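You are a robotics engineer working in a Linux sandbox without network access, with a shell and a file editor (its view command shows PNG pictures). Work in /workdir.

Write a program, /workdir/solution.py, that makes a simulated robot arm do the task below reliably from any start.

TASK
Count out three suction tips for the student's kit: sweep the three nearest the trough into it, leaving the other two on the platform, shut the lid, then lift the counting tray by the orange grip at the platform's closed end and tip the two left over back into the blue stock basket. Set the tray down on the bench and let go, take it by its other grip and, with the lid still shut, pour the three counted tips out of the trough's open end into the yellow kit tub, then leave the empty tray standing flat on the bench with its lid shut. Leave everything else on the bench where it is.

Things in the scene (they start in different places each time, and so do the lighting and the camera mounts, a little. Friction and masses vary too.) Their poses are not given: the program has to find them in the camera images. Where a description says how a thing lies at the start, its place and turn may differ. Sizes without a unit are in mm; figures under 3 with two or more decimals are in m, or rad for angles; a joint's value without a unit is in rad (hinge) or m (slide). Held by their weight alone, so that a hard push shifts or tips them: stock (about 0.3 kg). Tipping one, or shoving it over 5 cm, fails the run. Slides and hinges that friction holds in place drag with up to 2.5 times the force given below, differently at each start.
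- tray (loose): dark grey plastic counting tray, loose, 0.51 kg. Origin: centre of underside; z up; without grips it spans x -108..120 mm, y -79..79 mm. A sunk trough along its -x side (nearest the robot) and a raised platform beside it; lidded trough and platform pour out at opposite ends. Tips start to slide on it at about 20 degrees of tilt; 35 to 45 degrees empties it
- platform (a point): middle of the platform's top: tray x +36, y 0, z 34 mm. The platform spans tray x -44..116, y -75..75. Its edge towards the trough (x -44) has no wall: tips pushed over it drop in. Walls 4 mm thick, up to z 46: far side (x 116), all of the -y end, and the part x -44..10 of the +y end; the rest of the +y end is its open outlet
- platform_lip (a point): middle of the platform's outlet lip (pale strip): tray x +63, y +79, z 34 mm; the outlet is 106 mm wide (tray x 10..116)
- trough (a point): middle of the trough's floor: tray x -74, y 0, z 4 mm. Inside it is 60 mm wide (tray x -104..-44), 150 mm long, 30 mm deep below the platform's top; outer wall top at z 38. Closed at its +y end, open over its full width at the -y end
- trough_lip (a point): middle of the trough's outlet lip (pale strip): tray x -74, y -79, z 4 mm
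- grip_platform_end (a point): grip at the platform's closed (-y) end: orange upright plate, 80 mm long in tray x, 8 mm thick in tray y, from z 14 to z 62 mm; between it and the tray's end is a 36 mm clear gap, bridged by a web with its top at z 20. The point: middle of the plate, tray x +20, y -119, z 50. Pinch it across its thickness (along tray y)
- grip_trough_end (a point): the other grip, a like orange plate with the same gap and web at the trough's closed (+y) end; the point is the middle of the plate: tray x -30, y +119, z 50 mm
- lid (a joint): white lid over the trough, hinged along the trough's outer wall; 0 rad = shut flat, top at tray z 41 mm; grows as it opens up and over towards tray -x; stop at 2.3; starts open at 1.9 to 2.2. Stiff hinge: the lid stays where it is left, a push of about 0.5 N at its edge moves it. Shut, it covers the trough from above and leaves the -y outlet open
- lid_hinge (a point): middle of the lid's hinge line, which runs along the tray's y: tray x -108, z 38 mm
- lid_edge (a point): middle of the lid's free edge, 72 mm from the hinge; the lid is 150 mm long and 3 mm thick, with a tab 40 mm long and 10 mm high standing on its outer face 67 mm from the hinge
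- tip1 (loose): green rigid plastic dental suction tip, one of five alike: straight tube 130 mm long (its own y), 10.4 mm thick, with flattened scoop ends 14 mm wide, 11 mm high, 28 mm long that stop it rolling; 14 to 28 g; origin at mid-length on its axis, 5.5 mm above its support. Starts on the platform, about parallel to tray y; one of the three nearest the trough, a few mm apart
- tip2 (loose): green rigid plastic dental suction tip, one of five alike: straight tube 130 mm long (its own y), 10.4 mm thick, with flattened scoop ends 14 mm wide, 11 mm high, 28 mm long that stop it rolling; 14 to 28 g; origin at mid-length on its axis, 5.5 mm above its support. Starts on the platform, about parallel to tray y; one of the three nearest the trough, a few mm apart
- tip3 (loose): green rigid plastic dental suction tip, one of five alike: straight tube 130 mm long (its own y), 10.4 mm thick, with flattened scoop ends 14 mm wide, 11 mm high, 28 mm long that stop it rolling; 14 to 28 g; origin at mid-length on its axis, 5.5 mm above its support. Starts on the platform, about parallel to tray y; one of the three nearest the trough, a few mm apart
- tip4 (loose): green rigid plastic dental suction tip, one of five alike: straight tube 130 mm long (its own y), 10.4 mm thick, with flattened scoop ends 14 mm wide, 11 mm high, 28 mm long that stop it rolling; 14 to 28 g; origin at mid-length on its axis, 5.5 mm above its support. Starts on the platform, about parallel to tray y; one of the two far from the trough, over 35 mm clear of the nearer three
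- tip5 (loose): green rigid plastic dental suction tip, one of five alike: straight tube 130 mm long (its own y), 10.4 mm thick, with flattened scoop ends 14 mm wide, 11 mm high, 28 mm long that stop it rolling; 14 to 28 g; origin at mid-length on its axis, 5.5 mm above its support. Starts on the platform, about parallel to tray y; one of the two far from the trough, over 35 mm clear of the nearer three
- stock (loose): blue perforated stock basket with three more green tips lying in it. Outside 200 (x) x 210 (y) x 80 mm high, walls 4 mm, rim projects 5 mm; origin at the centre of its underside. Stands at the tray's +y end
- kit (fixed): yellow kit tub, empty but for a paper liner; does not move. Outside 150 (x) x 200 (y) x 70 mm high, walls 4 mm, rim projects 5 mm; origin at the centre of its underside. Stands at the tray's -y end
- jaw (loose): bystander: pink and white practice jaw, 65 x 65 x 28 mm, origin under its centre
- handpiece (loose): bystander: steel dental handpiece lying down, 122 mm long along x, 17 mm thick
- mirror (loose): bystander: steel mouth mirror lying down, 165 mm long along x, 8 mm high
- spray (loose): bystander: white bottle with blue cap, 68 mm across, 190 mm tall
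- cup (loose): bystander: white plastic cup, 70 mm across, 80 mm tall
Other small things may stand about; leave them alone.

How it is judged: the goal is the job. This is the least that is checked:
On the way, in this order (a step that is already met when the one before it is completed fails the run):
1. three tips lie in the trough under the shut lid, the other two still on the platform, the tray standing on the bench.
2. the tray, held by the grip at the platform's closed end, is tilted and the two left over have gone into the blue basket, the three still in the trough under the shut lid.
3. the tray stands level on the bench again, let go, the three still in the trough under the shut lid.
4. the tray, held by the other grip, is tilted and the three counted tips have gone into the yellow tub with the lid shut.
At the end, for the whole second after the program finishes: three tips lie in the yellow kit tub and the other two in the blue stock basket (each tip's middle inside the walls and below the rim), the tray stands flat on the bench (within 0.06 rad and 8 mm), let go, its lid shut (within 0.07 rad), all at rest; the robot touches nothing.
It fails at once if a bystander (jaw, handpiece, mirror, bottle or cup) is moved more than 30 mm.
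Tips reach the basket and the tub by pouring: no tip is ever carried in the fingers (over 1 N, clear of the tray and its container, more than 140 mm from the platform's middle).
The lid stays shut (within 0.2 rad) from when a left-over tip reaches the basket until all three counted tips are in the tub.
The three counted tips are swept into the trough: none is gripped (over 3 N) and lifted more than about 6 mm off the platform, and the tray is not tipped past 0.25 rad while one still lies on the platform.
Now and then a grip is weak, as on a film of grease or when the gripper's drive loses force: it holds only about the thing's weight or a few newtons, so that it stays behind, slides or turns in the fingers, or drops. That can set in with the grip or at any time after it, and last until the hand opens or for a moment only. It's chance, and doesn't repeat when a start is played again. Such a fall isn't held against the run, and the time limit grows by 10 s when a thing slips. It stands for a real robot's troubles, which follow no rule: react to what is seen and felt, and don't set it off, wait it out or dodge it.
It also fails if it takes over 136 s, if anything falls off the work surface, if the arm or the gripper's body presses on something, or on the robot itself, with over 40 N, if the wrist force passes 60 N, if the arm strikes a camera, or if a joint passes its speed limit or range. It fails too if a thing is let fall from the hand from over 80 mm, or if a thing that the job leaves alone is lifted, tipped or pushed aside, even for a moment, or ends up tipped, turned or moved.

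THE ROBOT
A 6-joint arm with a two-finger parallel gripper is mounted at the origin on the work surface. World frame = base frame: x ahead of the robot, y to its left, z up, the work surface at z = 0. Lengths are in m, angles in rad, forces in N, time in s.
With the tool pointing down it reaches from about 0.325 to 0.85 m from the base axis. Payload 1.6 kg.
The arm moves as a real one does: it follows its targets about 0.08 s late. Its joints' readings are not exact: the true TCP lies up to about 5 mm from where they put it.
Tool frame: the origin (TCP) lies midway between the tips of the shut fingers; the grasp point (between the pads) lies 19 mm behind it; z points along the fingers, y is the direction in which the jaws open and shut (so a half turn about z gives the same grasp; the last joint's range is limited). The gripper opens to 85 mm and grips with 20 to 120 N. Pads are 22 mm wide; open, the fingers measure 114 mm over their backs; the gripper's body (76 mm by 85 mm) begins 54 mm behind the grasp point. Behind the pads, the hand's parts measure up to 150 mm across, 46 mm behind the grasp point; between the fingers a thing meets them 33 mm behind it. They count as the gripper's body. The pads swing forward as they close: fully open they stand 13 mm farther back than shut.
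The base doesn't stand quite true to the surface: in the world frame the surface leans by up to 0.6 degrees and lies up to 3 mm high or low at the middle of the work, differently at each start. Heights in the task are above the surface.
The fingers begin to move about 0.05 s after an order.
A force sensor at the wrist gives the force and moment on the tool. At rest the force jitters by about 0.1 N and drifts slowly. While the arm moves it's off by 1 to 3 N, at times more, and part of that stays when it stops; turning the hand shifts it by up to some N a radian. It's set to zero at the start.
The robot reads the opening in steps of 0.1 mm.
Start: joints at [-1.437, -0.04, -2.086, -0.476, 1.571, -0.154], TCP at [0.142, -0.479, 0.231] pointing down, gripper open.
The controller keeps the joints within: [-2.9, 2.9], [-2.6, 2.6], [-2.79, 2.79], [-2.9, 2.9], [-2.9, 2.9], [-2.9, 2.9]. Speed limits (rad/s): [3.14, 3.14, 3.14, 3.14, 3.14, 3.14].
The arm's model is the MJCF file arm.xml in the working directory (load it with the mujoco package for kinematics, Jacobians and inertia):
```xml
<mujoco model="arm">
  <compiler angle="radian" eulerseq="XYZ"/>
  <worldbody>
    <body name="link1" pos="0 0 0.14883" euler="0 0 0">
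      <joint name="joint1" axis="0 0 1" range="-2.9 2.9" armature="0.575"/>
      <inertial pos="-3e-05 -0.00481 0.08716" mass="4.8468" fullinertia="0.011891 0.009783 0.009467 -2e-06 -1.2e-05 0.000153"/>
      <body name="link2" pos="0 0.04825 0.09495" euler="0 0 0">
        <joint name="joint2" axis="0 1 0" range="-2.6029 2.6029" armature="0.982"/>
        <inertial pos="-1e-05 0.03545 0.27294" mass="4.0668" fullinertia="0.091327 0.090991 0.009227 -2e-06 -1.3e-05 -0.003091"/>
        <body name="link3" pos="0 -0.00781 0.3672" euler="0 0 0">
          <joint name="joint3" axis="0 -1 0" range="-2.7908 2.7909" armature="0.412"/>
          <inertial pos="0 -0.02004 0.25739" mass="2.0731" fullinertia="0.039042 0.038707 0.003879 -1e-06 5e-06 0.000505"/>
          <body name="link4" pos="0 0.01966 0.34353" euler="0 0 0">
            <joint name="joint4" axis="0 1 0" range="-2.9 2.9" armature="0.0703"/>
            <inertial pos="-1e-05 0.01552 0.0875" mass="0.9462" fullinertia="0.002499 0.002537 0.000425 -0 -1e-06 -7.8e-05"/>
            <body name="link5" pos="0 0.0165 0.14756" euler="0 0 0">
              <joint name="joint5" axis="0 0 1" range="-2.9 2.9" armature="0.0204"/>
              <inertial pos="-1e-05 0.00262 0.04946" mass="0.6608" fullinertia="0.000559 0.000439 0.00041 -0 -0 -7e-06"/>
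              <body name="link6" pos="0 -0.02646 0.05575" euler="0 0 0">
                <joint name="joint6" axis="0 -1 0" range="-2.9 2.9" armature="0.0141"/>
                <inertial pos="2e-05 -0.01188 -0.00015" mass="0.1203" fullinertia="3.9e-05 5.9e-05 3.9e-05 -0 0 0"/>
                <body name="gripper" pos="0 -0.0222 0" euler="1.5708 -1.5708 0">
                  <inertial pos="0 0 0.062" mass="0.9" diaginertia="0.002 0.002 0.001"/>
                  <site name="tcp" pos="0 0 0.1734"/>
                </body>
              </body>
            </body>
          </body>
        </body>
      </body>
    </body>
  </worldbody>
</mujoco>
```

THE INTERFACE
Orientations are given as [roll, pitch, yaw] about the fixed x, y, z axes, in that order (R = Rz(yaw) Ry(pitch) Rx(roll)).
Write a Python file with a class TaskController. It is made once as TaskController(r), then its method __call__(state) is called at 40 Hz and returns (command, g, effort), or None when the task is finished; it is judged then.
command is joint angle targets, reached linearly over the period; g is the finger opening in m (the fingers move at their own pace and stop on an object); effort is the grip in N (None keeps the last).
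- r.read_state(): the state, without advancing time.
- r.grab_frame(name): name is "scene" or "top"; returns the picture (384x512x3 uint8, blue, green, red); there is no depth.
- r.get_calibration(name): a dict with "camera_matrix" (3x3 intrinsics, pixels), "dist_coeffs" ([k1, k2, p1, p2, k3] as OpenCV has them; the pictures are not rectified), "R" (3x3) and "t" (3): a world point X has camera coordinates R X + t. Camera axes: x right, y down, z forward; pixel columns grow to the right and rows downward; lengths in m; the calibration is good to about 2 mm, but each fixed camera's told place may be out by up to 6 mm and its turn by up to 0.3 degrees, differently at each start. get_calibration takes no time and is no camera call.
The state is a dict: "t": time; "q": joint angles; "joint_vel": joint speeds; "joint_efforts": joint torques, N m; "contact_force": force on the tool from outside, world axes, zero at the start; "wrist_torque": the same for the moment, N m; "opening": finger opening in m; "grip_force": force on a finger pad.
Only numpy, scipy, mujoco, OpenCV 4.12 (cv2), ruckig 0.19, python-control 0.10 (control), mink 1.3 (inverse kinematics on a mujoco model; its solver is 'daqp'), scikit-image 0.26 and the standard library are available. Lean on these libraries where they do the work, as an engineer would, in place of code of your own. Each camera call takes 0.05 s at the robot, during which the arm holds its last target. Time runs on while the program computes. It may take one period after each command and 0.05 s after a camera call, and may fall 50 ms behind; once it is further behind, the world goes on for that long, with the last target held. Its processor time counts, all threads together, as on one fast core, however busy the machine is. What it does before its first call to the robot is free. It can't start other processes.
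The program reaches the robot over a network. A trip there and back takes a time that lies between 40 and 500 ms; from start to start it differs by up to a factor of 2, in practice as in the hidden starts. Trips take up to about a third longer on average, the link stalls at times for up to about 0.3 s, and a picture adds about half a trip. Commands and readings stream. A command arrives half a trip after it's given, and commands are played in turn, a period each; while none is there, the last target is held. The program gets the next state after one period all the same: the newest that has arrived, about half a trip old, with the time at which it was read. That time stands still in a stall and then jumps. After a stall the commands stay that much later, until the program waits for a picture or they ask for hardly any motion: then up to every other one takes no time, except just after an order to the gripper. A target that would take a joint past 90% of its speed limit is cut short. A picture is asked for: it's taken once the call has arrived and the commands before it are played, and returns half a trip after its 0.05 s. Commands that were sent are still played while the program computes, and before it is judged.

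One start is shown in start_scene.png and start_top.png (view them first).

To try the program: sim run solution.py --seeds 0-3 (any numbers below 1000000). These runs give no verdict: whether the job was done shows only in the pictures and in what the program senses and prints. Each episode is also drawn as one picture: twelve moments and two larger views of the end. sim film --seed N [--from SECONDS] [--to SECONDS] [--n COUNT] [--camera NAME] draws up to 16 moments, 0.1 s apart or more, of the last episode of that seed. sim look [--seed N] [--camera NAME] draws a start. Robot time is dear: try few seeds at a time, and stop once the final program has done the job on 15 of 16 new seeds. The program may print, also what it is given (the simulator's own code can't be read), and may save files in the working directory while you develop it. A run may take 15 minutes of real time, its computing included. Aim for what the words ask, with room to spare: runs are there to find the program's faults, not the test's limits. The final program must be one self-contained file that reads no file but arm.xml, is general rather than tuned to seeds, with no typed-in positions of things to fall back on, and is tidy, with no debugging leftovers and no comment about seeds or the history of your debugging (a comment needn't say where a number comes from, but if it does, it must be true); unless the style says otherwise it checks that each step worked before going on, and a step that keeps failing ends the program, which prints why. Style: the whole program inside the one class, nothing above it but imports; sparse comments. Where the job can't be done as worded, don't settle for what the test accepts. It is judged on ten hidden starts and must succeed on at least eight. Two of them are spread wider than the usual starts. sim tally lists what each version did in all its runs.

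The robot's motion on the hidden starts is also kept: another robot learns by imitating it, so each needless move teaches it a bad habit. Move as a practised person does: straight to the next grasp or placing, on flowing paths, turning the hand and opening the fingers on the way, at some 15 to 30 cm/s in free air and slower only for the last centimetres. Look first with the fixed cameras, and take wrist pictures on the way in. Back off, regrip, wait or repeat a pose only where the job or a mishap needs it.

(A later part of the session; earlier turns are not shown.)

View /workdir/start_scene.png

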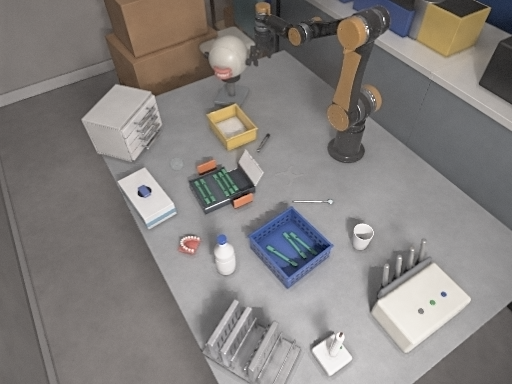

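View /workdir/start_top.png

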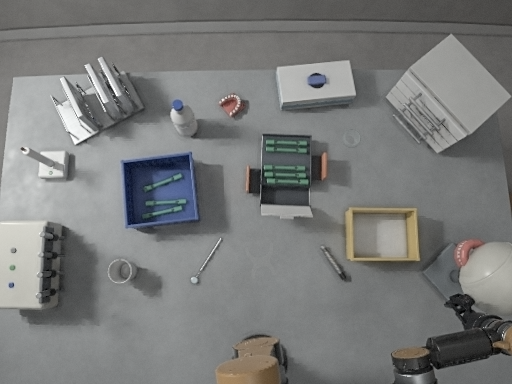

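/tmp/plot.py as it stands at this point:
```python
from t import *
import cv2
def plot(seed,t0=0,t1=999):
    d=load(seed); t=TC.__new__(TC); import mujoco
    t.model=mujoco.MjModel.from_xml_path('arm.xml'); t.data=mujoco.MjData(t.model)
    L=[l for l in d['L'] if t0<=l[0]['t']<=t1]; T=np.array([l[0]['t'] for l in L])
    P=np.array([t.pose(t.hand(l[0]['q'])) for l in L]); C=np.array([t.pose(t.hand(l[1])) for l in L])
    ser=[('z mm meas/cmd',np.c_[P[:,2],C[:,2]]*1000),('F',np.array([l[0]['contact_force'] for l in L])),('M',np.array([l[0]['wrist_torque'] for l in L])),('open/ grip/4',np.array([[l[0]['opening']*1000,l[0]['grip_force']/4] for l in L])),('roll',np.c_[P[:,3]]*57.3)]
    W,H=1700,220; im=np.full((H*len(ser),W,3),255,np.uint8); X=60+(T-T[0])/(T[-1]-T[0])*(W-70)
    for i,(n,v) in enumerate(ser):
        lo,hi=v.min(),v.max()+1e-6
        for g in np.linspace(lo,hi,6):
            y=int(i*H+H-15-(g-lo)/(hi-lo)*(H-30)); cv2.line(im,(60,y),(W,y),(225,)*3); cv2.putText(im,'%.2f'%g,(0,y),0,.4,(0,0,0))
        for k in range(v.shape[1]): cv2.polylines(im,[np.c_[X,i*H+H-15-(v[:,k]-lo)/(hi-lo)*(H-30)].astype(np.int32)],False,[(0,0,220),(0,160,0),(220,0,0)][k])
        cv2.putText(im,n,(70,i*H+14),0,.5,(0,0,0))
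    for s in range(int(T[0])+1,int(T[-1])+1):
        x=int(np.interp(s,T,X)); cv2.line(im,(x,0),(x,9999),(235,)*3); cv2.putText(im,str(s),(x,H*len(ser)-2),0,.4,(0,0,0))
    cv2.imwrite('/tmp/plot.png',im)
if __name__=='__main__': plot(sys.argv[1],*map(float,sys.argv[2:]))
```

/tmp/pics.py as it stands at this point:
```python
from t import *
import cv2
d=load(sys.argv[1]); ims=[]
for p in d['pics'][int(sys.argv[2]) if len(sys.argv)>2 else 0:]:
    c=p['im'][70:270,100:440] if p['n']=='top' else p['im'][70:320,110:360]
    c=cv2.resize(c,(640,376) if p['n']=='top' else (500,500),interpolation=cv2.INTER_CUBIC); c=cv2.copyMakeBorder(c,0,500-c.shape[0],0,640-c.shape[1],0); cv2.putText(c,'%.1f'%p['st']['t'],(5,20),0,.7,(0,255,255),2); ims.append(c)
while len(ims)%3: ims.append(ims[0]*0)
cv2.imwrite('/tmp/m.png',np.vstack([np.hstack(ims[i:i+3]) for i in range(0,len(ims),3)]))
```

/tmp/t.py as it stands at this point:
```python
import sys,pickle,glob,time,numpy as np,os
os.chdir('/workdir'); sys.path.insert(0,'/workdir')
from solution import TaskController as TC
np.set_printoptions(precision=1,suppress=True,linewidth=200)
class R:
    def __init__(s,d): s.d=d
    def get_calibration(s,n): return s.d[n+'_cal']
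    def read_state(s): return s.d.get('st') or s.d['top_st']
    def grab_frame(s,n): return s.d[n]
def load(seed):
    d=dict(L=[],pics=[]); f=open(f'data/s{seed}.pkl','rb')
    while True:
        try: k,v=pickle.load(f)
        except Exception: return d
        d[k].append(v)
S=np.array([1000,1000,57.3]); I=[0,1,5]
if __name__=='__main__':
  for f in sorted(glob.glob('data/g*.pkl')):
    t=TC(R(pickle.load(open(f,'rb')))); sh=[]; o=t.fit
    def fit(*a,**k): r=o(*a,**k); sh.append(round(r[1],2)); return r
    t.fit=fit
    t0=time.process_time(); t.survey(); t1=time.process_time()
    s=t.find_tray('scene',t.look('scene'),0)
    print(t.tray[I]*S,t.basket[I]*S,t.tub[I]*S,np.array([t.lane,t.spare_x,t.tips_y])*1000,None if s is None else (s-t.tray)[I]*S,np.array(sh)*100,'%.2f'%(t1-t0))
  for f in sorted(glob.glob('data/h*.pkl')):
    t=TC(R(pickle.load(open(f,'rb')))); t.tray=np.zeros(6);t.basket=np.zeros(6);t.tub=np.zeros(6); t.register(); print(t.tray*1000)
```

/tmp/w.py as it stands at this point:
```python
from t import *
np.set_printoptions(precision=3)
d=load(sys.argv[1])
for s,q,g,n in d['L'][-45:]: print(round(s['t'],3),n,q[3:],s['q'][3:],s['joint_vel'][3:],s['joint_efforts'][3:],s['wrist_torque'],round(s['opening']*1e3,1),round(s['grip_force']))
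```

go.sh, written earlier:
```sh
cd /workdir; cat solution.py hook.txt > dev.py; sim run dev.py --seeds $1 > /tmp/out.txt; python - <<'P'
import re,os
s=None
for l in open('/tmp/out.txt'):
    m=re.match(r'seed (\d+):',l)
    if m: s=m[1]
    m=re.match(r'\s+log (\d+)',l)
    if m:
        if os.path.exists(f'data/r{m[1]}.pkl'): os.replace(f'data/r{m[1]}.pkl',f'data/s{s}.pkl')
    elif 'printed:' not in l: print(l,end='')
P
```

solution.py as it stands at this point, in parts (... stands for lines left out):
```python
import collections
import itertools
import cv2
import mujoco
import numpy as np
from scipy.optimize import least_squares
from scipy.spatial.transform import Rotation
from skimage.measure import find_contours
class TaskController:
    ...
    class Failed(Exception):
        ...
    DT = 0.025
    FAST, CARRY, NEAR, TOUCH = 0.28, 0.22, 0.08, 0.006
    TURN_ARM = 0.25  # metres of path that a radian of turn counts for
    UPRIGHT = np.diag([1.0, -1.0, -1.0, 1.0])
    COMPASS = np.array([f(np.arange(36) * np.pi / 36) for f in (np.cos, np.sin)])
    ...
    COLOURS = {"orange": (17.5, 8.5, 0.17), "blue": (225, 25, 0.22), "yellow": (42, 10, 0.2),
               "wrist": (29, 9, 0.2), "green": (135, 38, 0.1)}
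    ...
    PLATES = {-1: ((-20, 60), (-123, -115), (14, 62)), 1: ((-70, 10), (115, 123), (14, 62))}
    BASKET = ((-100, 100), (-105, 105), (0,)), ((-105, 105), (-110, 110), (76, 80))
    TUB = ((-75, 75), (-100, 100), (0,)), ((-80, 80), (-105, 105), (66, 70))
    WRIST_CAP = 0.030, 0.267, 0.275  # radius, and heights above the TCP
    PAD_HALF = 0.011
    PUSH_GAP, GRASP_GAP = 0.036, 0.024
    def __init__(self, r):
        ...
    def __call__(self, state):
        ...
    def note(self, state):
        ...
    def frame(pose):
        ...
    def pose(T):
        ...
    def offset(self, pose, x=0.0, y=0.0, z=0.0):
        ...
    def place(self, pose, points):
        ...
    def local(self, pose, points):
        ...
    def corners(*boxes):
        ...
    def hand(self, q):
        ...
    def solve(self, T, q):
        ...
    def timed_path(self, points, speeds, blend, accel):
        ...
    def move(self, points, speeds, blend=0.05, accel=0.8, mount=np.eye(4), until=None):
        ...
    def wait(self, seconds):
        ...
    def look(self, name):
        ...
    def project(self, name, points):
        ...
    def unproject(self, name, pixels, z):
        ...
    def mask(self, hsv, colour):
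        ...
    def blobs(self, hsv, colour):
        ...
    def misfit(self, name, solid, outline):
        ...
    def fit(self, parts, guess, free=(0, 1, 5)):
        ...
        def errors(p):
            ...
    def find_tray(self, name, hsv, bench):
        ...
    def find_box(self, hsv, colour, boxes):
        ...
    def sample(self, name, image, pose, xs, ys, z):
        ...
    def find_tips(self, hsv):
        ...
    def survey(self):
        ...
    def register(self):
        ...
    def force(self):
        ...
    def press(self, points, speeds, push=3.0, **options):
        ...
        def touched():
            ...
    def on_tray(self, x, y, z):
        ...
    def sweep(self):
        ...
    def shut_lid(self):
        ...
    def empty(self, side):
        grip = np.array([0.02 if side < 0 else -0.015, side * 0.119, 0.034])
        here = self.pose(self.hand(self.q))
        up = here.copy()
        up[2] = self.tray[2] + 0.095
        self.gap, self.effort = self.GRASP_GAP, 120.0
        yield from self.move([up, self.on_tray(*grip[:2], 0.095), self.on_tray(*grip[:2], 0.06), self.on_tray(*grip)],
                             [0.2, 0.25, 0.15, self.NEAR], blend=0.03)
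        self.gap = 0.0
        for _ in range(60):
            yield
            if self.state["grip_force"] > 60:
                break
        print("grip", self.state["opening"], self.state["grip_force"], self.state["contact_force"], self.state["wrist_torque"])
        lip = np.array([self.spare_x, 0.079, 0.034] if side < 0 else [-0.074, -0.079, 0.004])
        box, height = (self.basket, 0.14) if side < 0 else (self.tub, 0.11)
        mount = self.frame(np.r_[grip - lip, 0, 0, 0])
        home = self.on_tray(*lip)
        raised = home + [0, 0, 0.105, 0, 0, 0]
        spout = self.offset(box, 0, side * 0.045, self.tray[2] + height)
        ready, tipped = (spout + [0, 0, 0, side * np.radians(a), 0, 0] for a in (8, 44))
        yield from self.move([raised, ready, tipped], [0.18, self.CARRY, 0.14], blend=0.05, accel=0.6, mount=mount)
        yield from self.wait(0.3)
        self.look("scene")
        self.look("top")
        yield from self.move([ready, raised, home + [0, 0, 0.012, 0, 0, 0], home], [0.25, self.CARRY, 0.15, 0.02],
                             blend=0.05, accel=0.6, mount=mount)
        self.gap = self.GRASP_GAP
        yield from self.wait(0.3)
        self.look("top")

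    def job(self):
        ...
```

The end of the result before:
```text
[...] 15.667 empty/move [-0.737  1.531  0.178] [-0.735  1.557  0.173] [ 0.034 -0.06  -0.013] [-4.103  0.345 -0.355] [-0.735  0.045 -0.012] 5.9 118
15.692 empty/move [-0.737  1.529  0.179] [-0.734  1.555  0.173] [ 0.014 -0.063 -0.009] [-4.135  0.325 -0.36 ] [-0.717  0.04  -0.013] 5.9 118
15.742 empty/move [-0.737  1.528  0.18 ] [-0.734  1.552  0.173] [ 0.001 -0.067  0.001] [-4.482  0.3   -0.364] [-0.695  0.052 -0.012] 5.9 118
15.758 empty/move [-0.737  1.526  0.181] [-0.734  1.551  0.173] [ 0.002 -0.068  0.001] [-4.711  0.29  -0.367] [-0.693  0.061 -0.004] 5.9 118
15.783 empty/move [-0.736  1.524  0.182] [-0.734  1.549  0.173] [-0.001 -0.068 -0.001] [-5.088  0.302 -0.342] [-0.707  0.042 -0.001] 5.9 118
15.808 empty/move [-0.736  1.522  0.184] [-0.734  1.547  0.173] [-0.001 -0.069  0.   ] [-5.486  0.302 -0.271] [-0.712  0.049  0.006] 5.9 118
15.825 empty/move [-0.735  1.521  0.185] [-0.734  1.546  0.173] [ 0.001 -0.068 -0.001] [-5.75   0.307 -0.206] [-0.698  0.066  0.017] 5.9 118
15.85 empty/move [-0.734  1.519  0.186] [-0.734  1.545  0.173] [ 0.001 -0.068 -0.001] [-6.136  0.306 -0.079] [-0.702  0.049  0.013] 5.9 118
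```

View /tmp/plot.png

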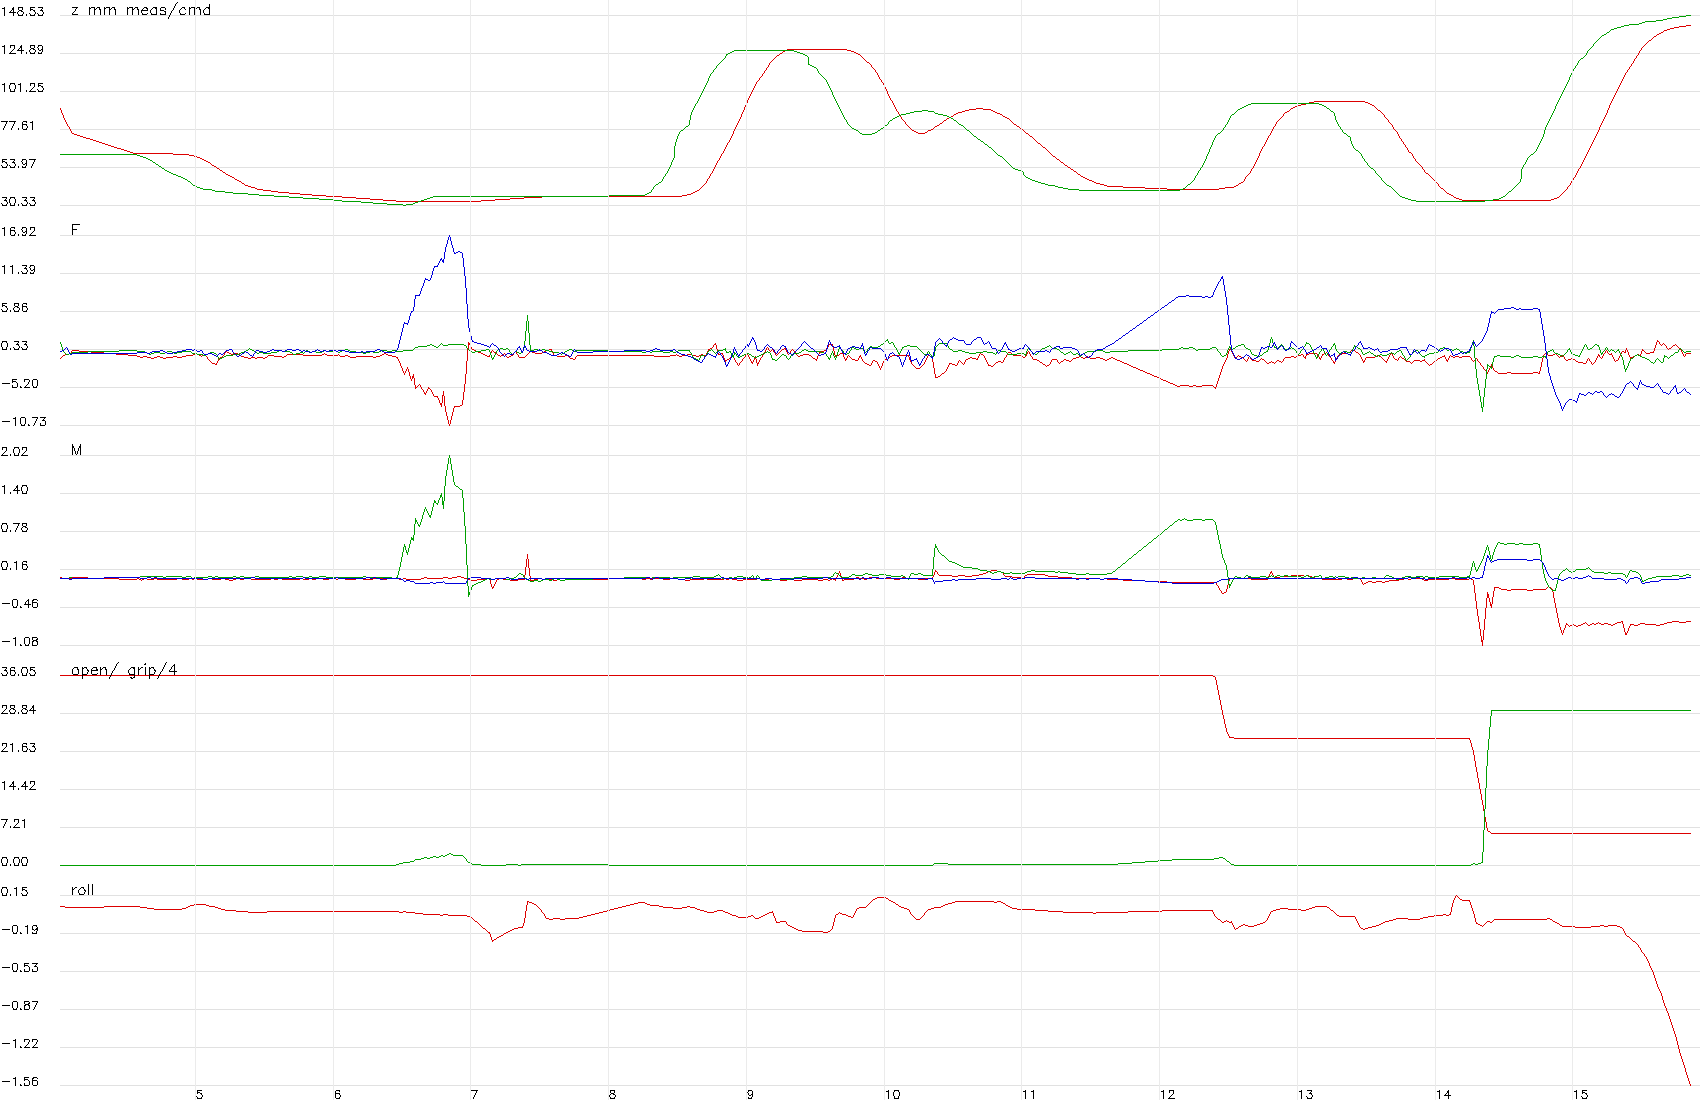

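```bash
cd /workdir; sim film --seed 0 --from 15.6 --to 16 --n 4 --camera top; sed -i 's/self.GRASP_GAP, 120.0/self.GRASP_GAP, 70.0/; s/"grip_force"\] > 60/"grip_force"] > 35/' solution.py; bash go.sh 0-1; ls -t pics | head -3
```

```text
picture: /workdir/pics/part_1_0.png
seed 0: ran (38.63 s, 0.88 s of it while the program computed)
  peaks (forces smoothed over 0.04 s; joint_speed as a share of its limit): {'wrist_N': 20.55, 'joint_speed': 0.48}
    touch 0.032739683771991435
    lid [-5.2545  0.3669  7.8868]
    grip 0.006834 69.1334617137909 [-0.6059 -0.8159  0.4055] [-0.1865  0.1772  0.2937]
    grip 0.007236 41.77111566066742 [-4.7192  0.6639  4.7598] [-0.1422  0.65   -0.0103]
seed 1: ran (37.52 s, 0.8 s of it while the program computed)
  peaks (forces smoothed over 0.04 s; joint_speed as a share of its limit): {'wrist_N': 22.6, 'joint_speed': 0.5}
    touch 0.028578124504876207
    lid [-6.6311  0.6912 12.2363]
    grip 0.006834 68.18595170974731 [ 0.3673  0.8999 -0.6042] [0.0227 0.0655 0.2385]
    grip 0.006968 69.75592017173767 [-0.0781  1.2971  1.5759] [-0.03    0.0596  0.0723]
seed 0 drawn, picture: /workdir/pics/film_32_0.png
seed 1 drawn, picture: /workdir/pics/film_32_1.png
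2 run
film_32_1.png
film_32_0.png
part_1_0.png
```

```bash
cd /workdir; python /tmp/plot.py 0 13 99; python /tmp/pics.py 0 2
```

View /tmp/plot.png

View /tmp/m.png

View /workdir/pics/film_32_1.png

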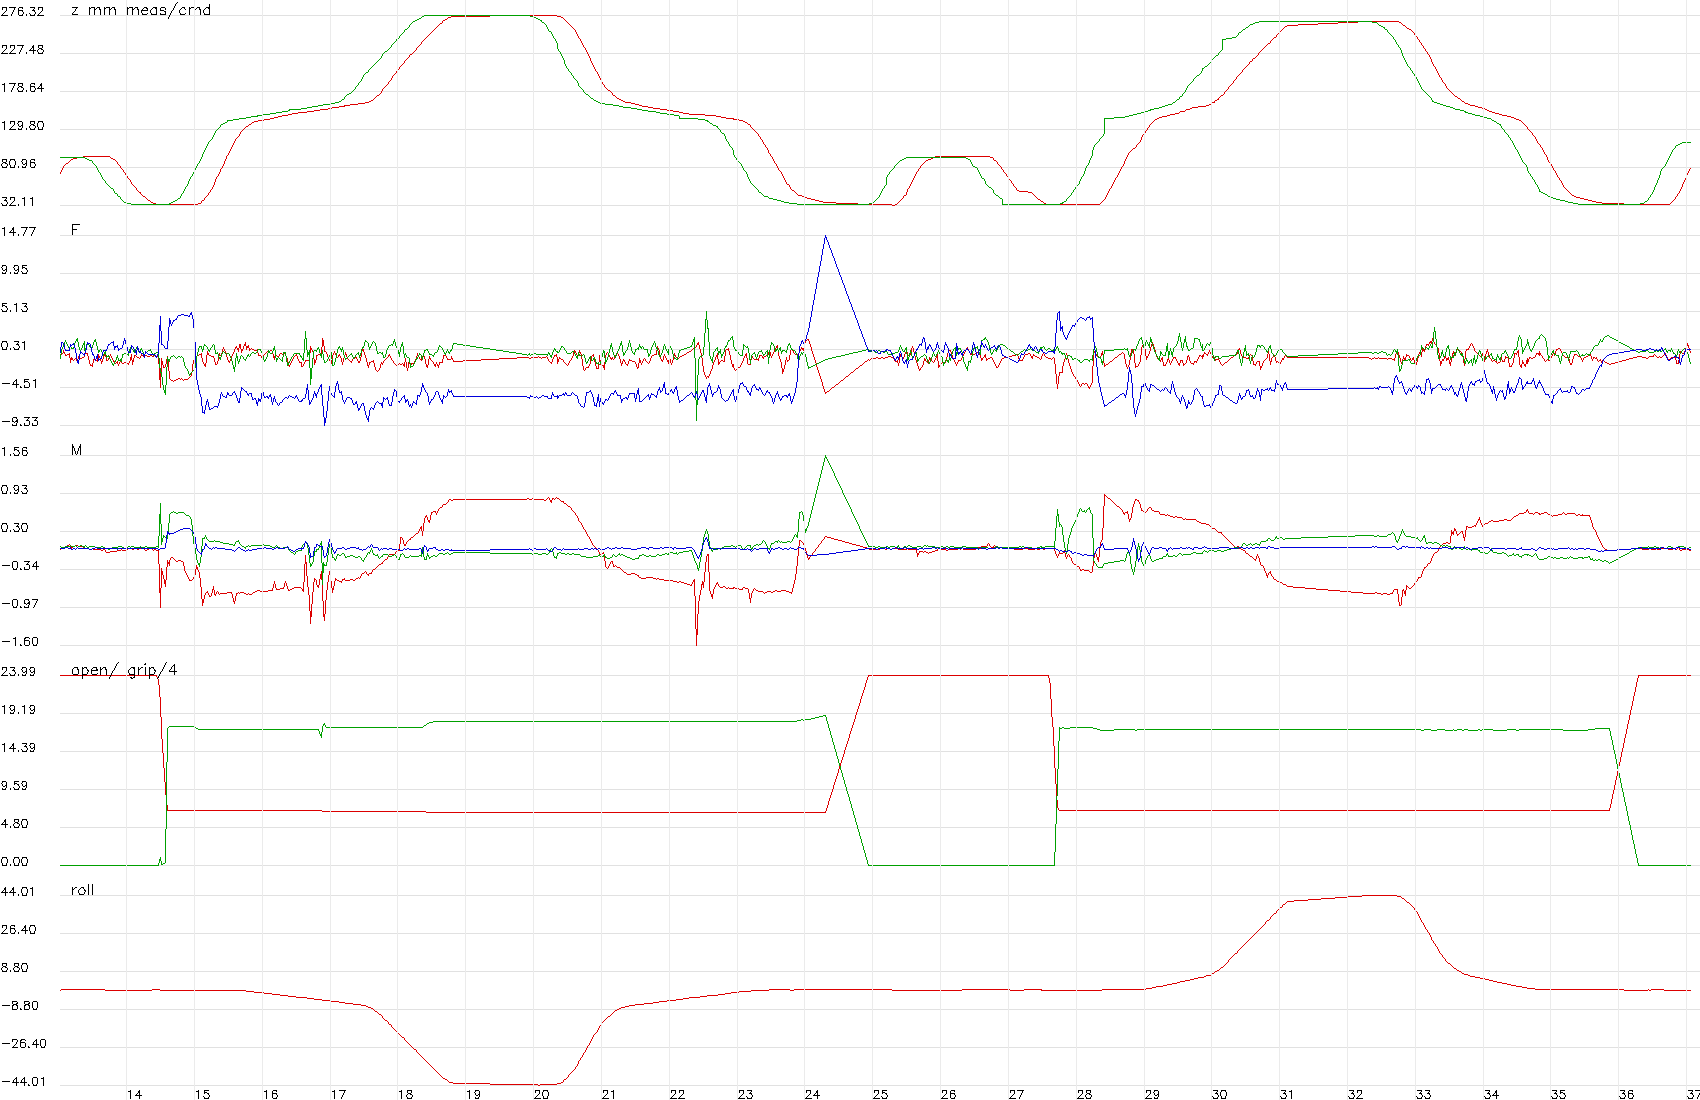

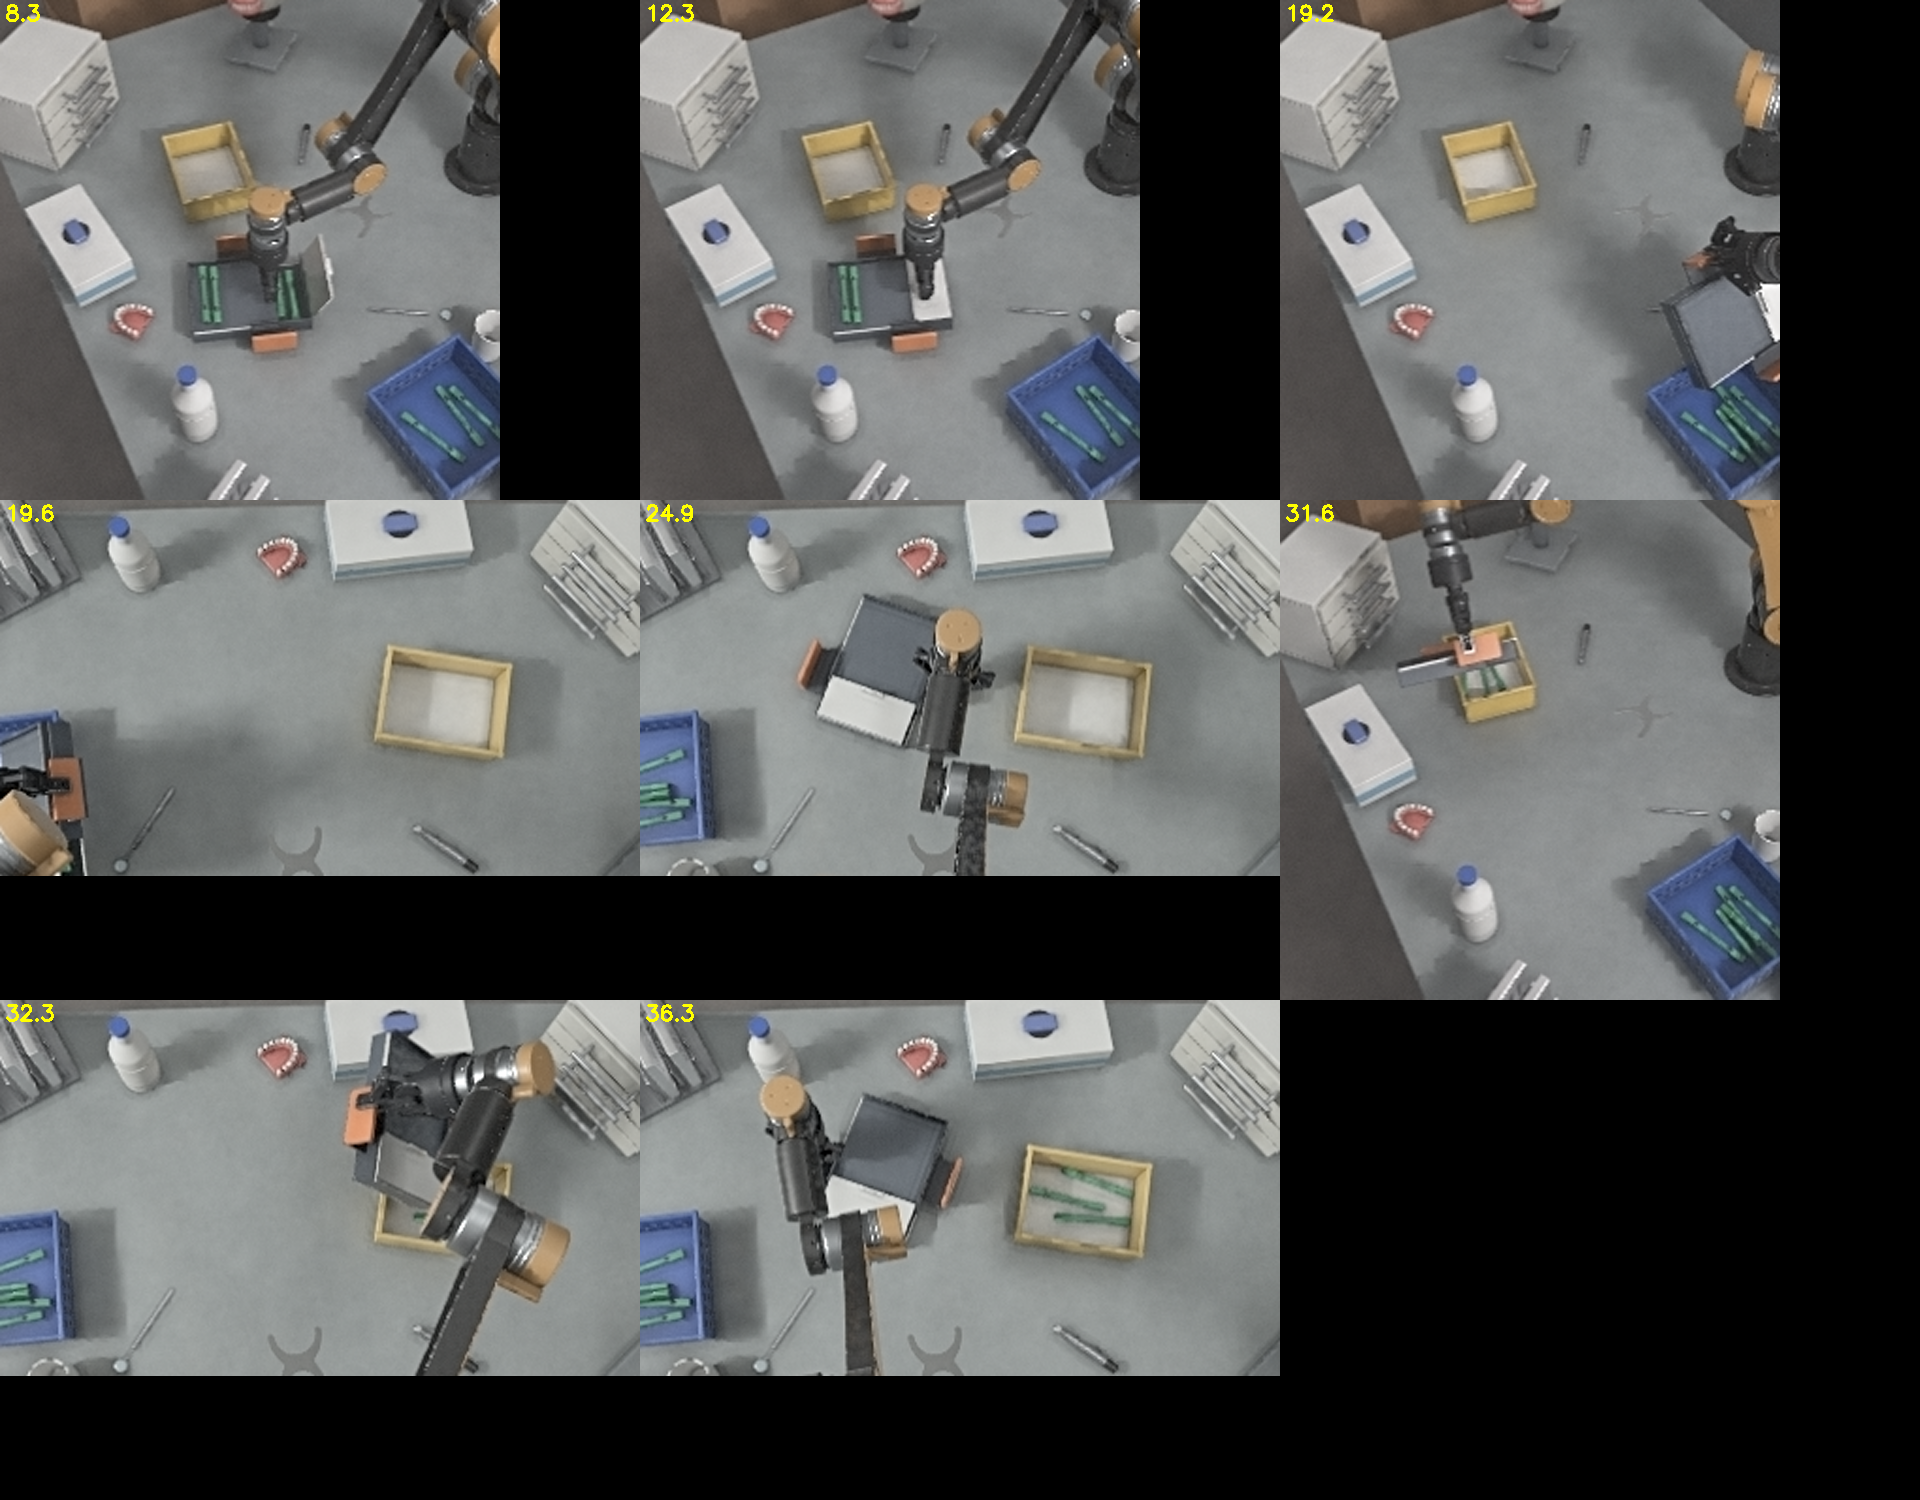

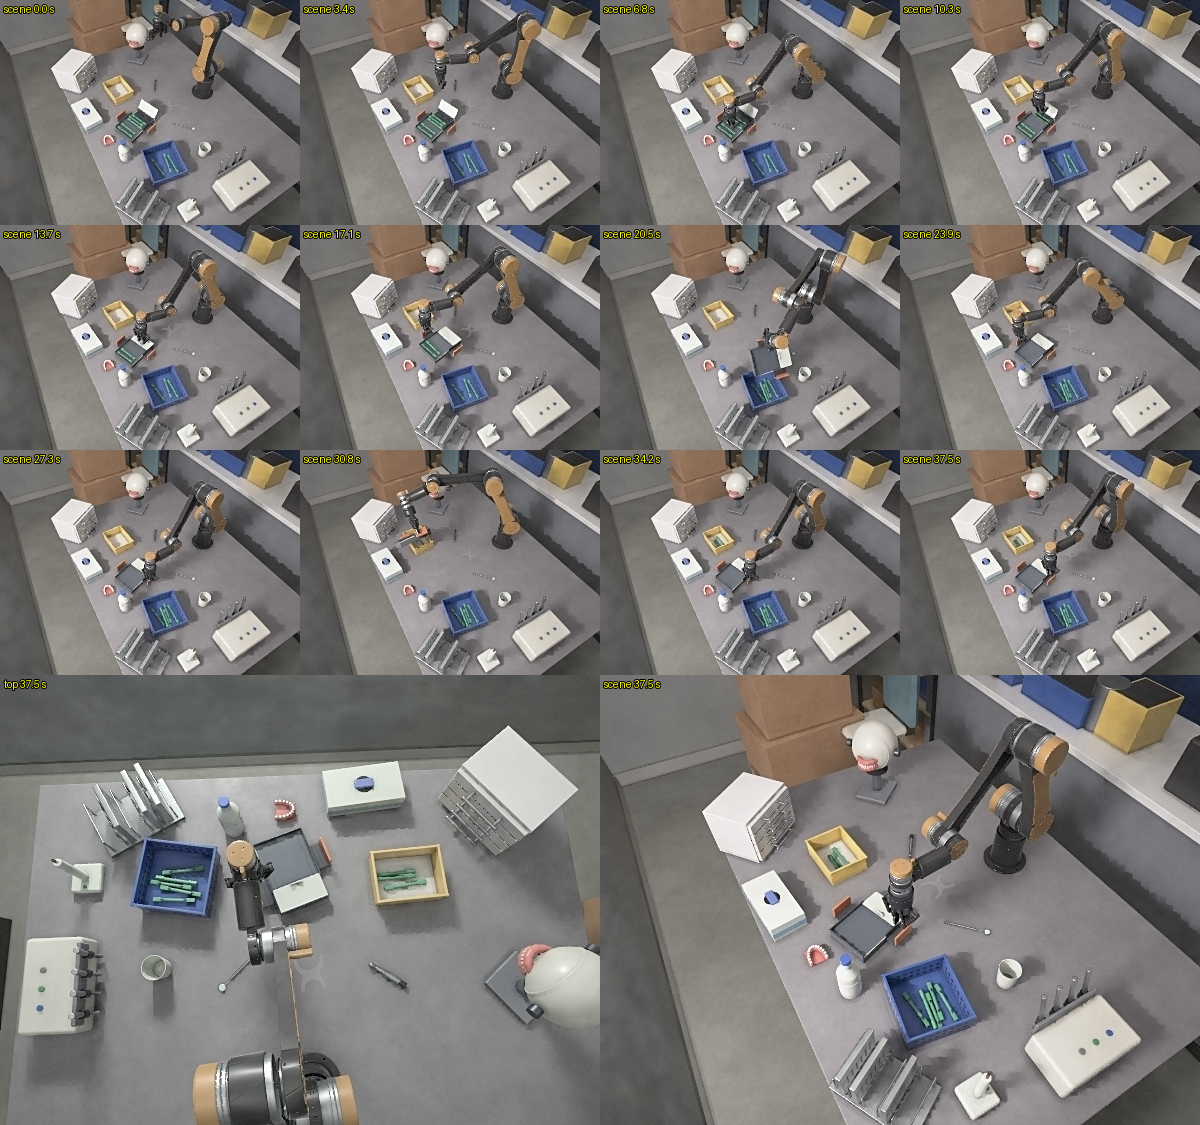

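```bash
cd /workdir; cat > /tmp/w.py <<'E'
from t import *
np.set_printoptions(precision=2)
for sd in sys.argv[1:]:
    d=load(sd); L=d['L']; Q=np.array([l[1] for l in L]); V=np.array([l[0]['joint_vel'] for l in L]); T=np.array([l[0]['t'] for l in L])
    from scipy.signal import medfilt
    r=np.abs(V-medfilt(V,(5,1)))
    print(sd,'cmd',np.abs(np.diff(Q,axis=0)).max(0)*40/3.14,'meas',np.abs(V).max(0)/3.14,'hf',r.max(0),T[r.argmax(0)])
    i=r[:,5].argmax()
    for s,q,g,n in L[i-4:i+5]: print('  ',round(s['t'],3),n,s['joint_vel'],s['joint_efforts'][3:],s['wrist_torque'],round(s['grip_force']))
E
python /tmp/w.py 0 1
```

View /workdir/pics/part_1_0.png

```text
0 cmd [0.2  0.21 0.35 0.49 0.3  0.24] meas [0.2  0.21 0.35 0.48 0.3  0.23] hf [0.05 0.04 0.05 0.07 0.45 0.44] [ 1.38  9.67  9.67 28.82  1.45  7.19]
   7.1 sweep/move [-0. -0.  0.  0.  0.  0.] [-3.3  -0.2  -0.02] [ 0.01  1.47 -0.06] 7
   7.125 sweep/move [-0. -0.  0.  0. -0. -0.] [-2.74 -0.2  -0.01] [ 0.03  1.5  -0.07] 7
   7.133 sweep/move [-0.  0. -0.  0.  0.  0.] [-2.48 -0.2  -0.01] [ 0.01  1.49 -0.06] 7
   7.158 sweep/move [-0.   -0.01  0.    0.02  0.   -0.  ] [-1.91 -0.2  -0.01] [ 0.02  1.15 -0.06] 7
   7.192 sweep/move [-0.   -0.03 -0.    0.07  0.02 -0.44] [-2.14 -0.21  0.03] [-0.   -0.29  0.02] 2
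   7.217 sweep/move [ 0.   -0.05 -0.04  0.07 -0.01  0.  ] [-2.81 -0.2   0.08] [-0.01 -0.11  0.02] 1
   7.242 sweep/move [ 0.   -0.07 -0.08  0.05 -0.    0.  ] [-3.16 -0.14  0.22] [-0.01 -0.02  0.  ] 0
   7.267 sweep/move [ 0.   -0.09 -0.12  0.01 -0.    0.02] [-3.32 -0.06  0.36] [ 0.   -0.01 -0.  ] 0
   7.3 sweep/move [ 0.   -0.11 -0.17 -0.    0.    0.03] [-4.5   0.07  0.34] [-0.02 -0.02  0.  ] 0
1 cmd [0.18 0.21 0.37 0.51 0.26 0.29] meas [0.18 0.21 0.37 0.49 0.25 0.33] hf [0.04 0.04 0.14 0.17 0.22 0.31] [27.11 14.08 31.99 31.99  4.12  8.3 ]
   8.2 sweep/move [ 0.  0. -0. -0. -0. -0.] [-3.24  0.35 -0.24] [0.   2.34 0.11] 10
   8.225 sweep/move [ 0. -0. -0. -0.  0. -0.] [-2.65  0.36 -0.23] [-0.02  2.33  0.13] 10
   8.25 sweep/move [-0.   -0.01 -0.    0.01  0.    0.  ] [-1.9   0.35 -0.23] [-0.01  2.13  0.13] 9
   8.275 sweep/move [-0.   -0.02  0.    0.04  0.    0.  ] [-1.96  0.36 -0.25] [0.02 0.65 0.08] 5
   8.3 sweep/move [-0.01 -0.03 -0.01  0.08  0.    0.32] [-2.21  0.35 -0.28] [-0.   -0.32  0.01] 1
   8.325 sweep/move [-0.01 -0.06 -0.05  0.07  0.04 -0.  ] [-2.85  0.36 -0.35] [ 0.01 -0.16  0.  ] 1
   8.342 sweep/move [-0.01 -0.07 -0.07  0.06  0.03 -0.02] [-3.12  0.36 -0.34] [ 0.   -0.07  0.02] 0
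   8.367 sweep/move [-0.01 -0.09 -0.12  0.02  0.   -0.02] [-3.32  0.33 -0.34] [ 0.01 -0.02  0.01] 0
   8.392 sweep/move [-0.01 -0.11 -0.15 -0.    0.   -0.03] [-3.81  0.34 -0.34] [ 0.   -0.04  0.03] 0
```

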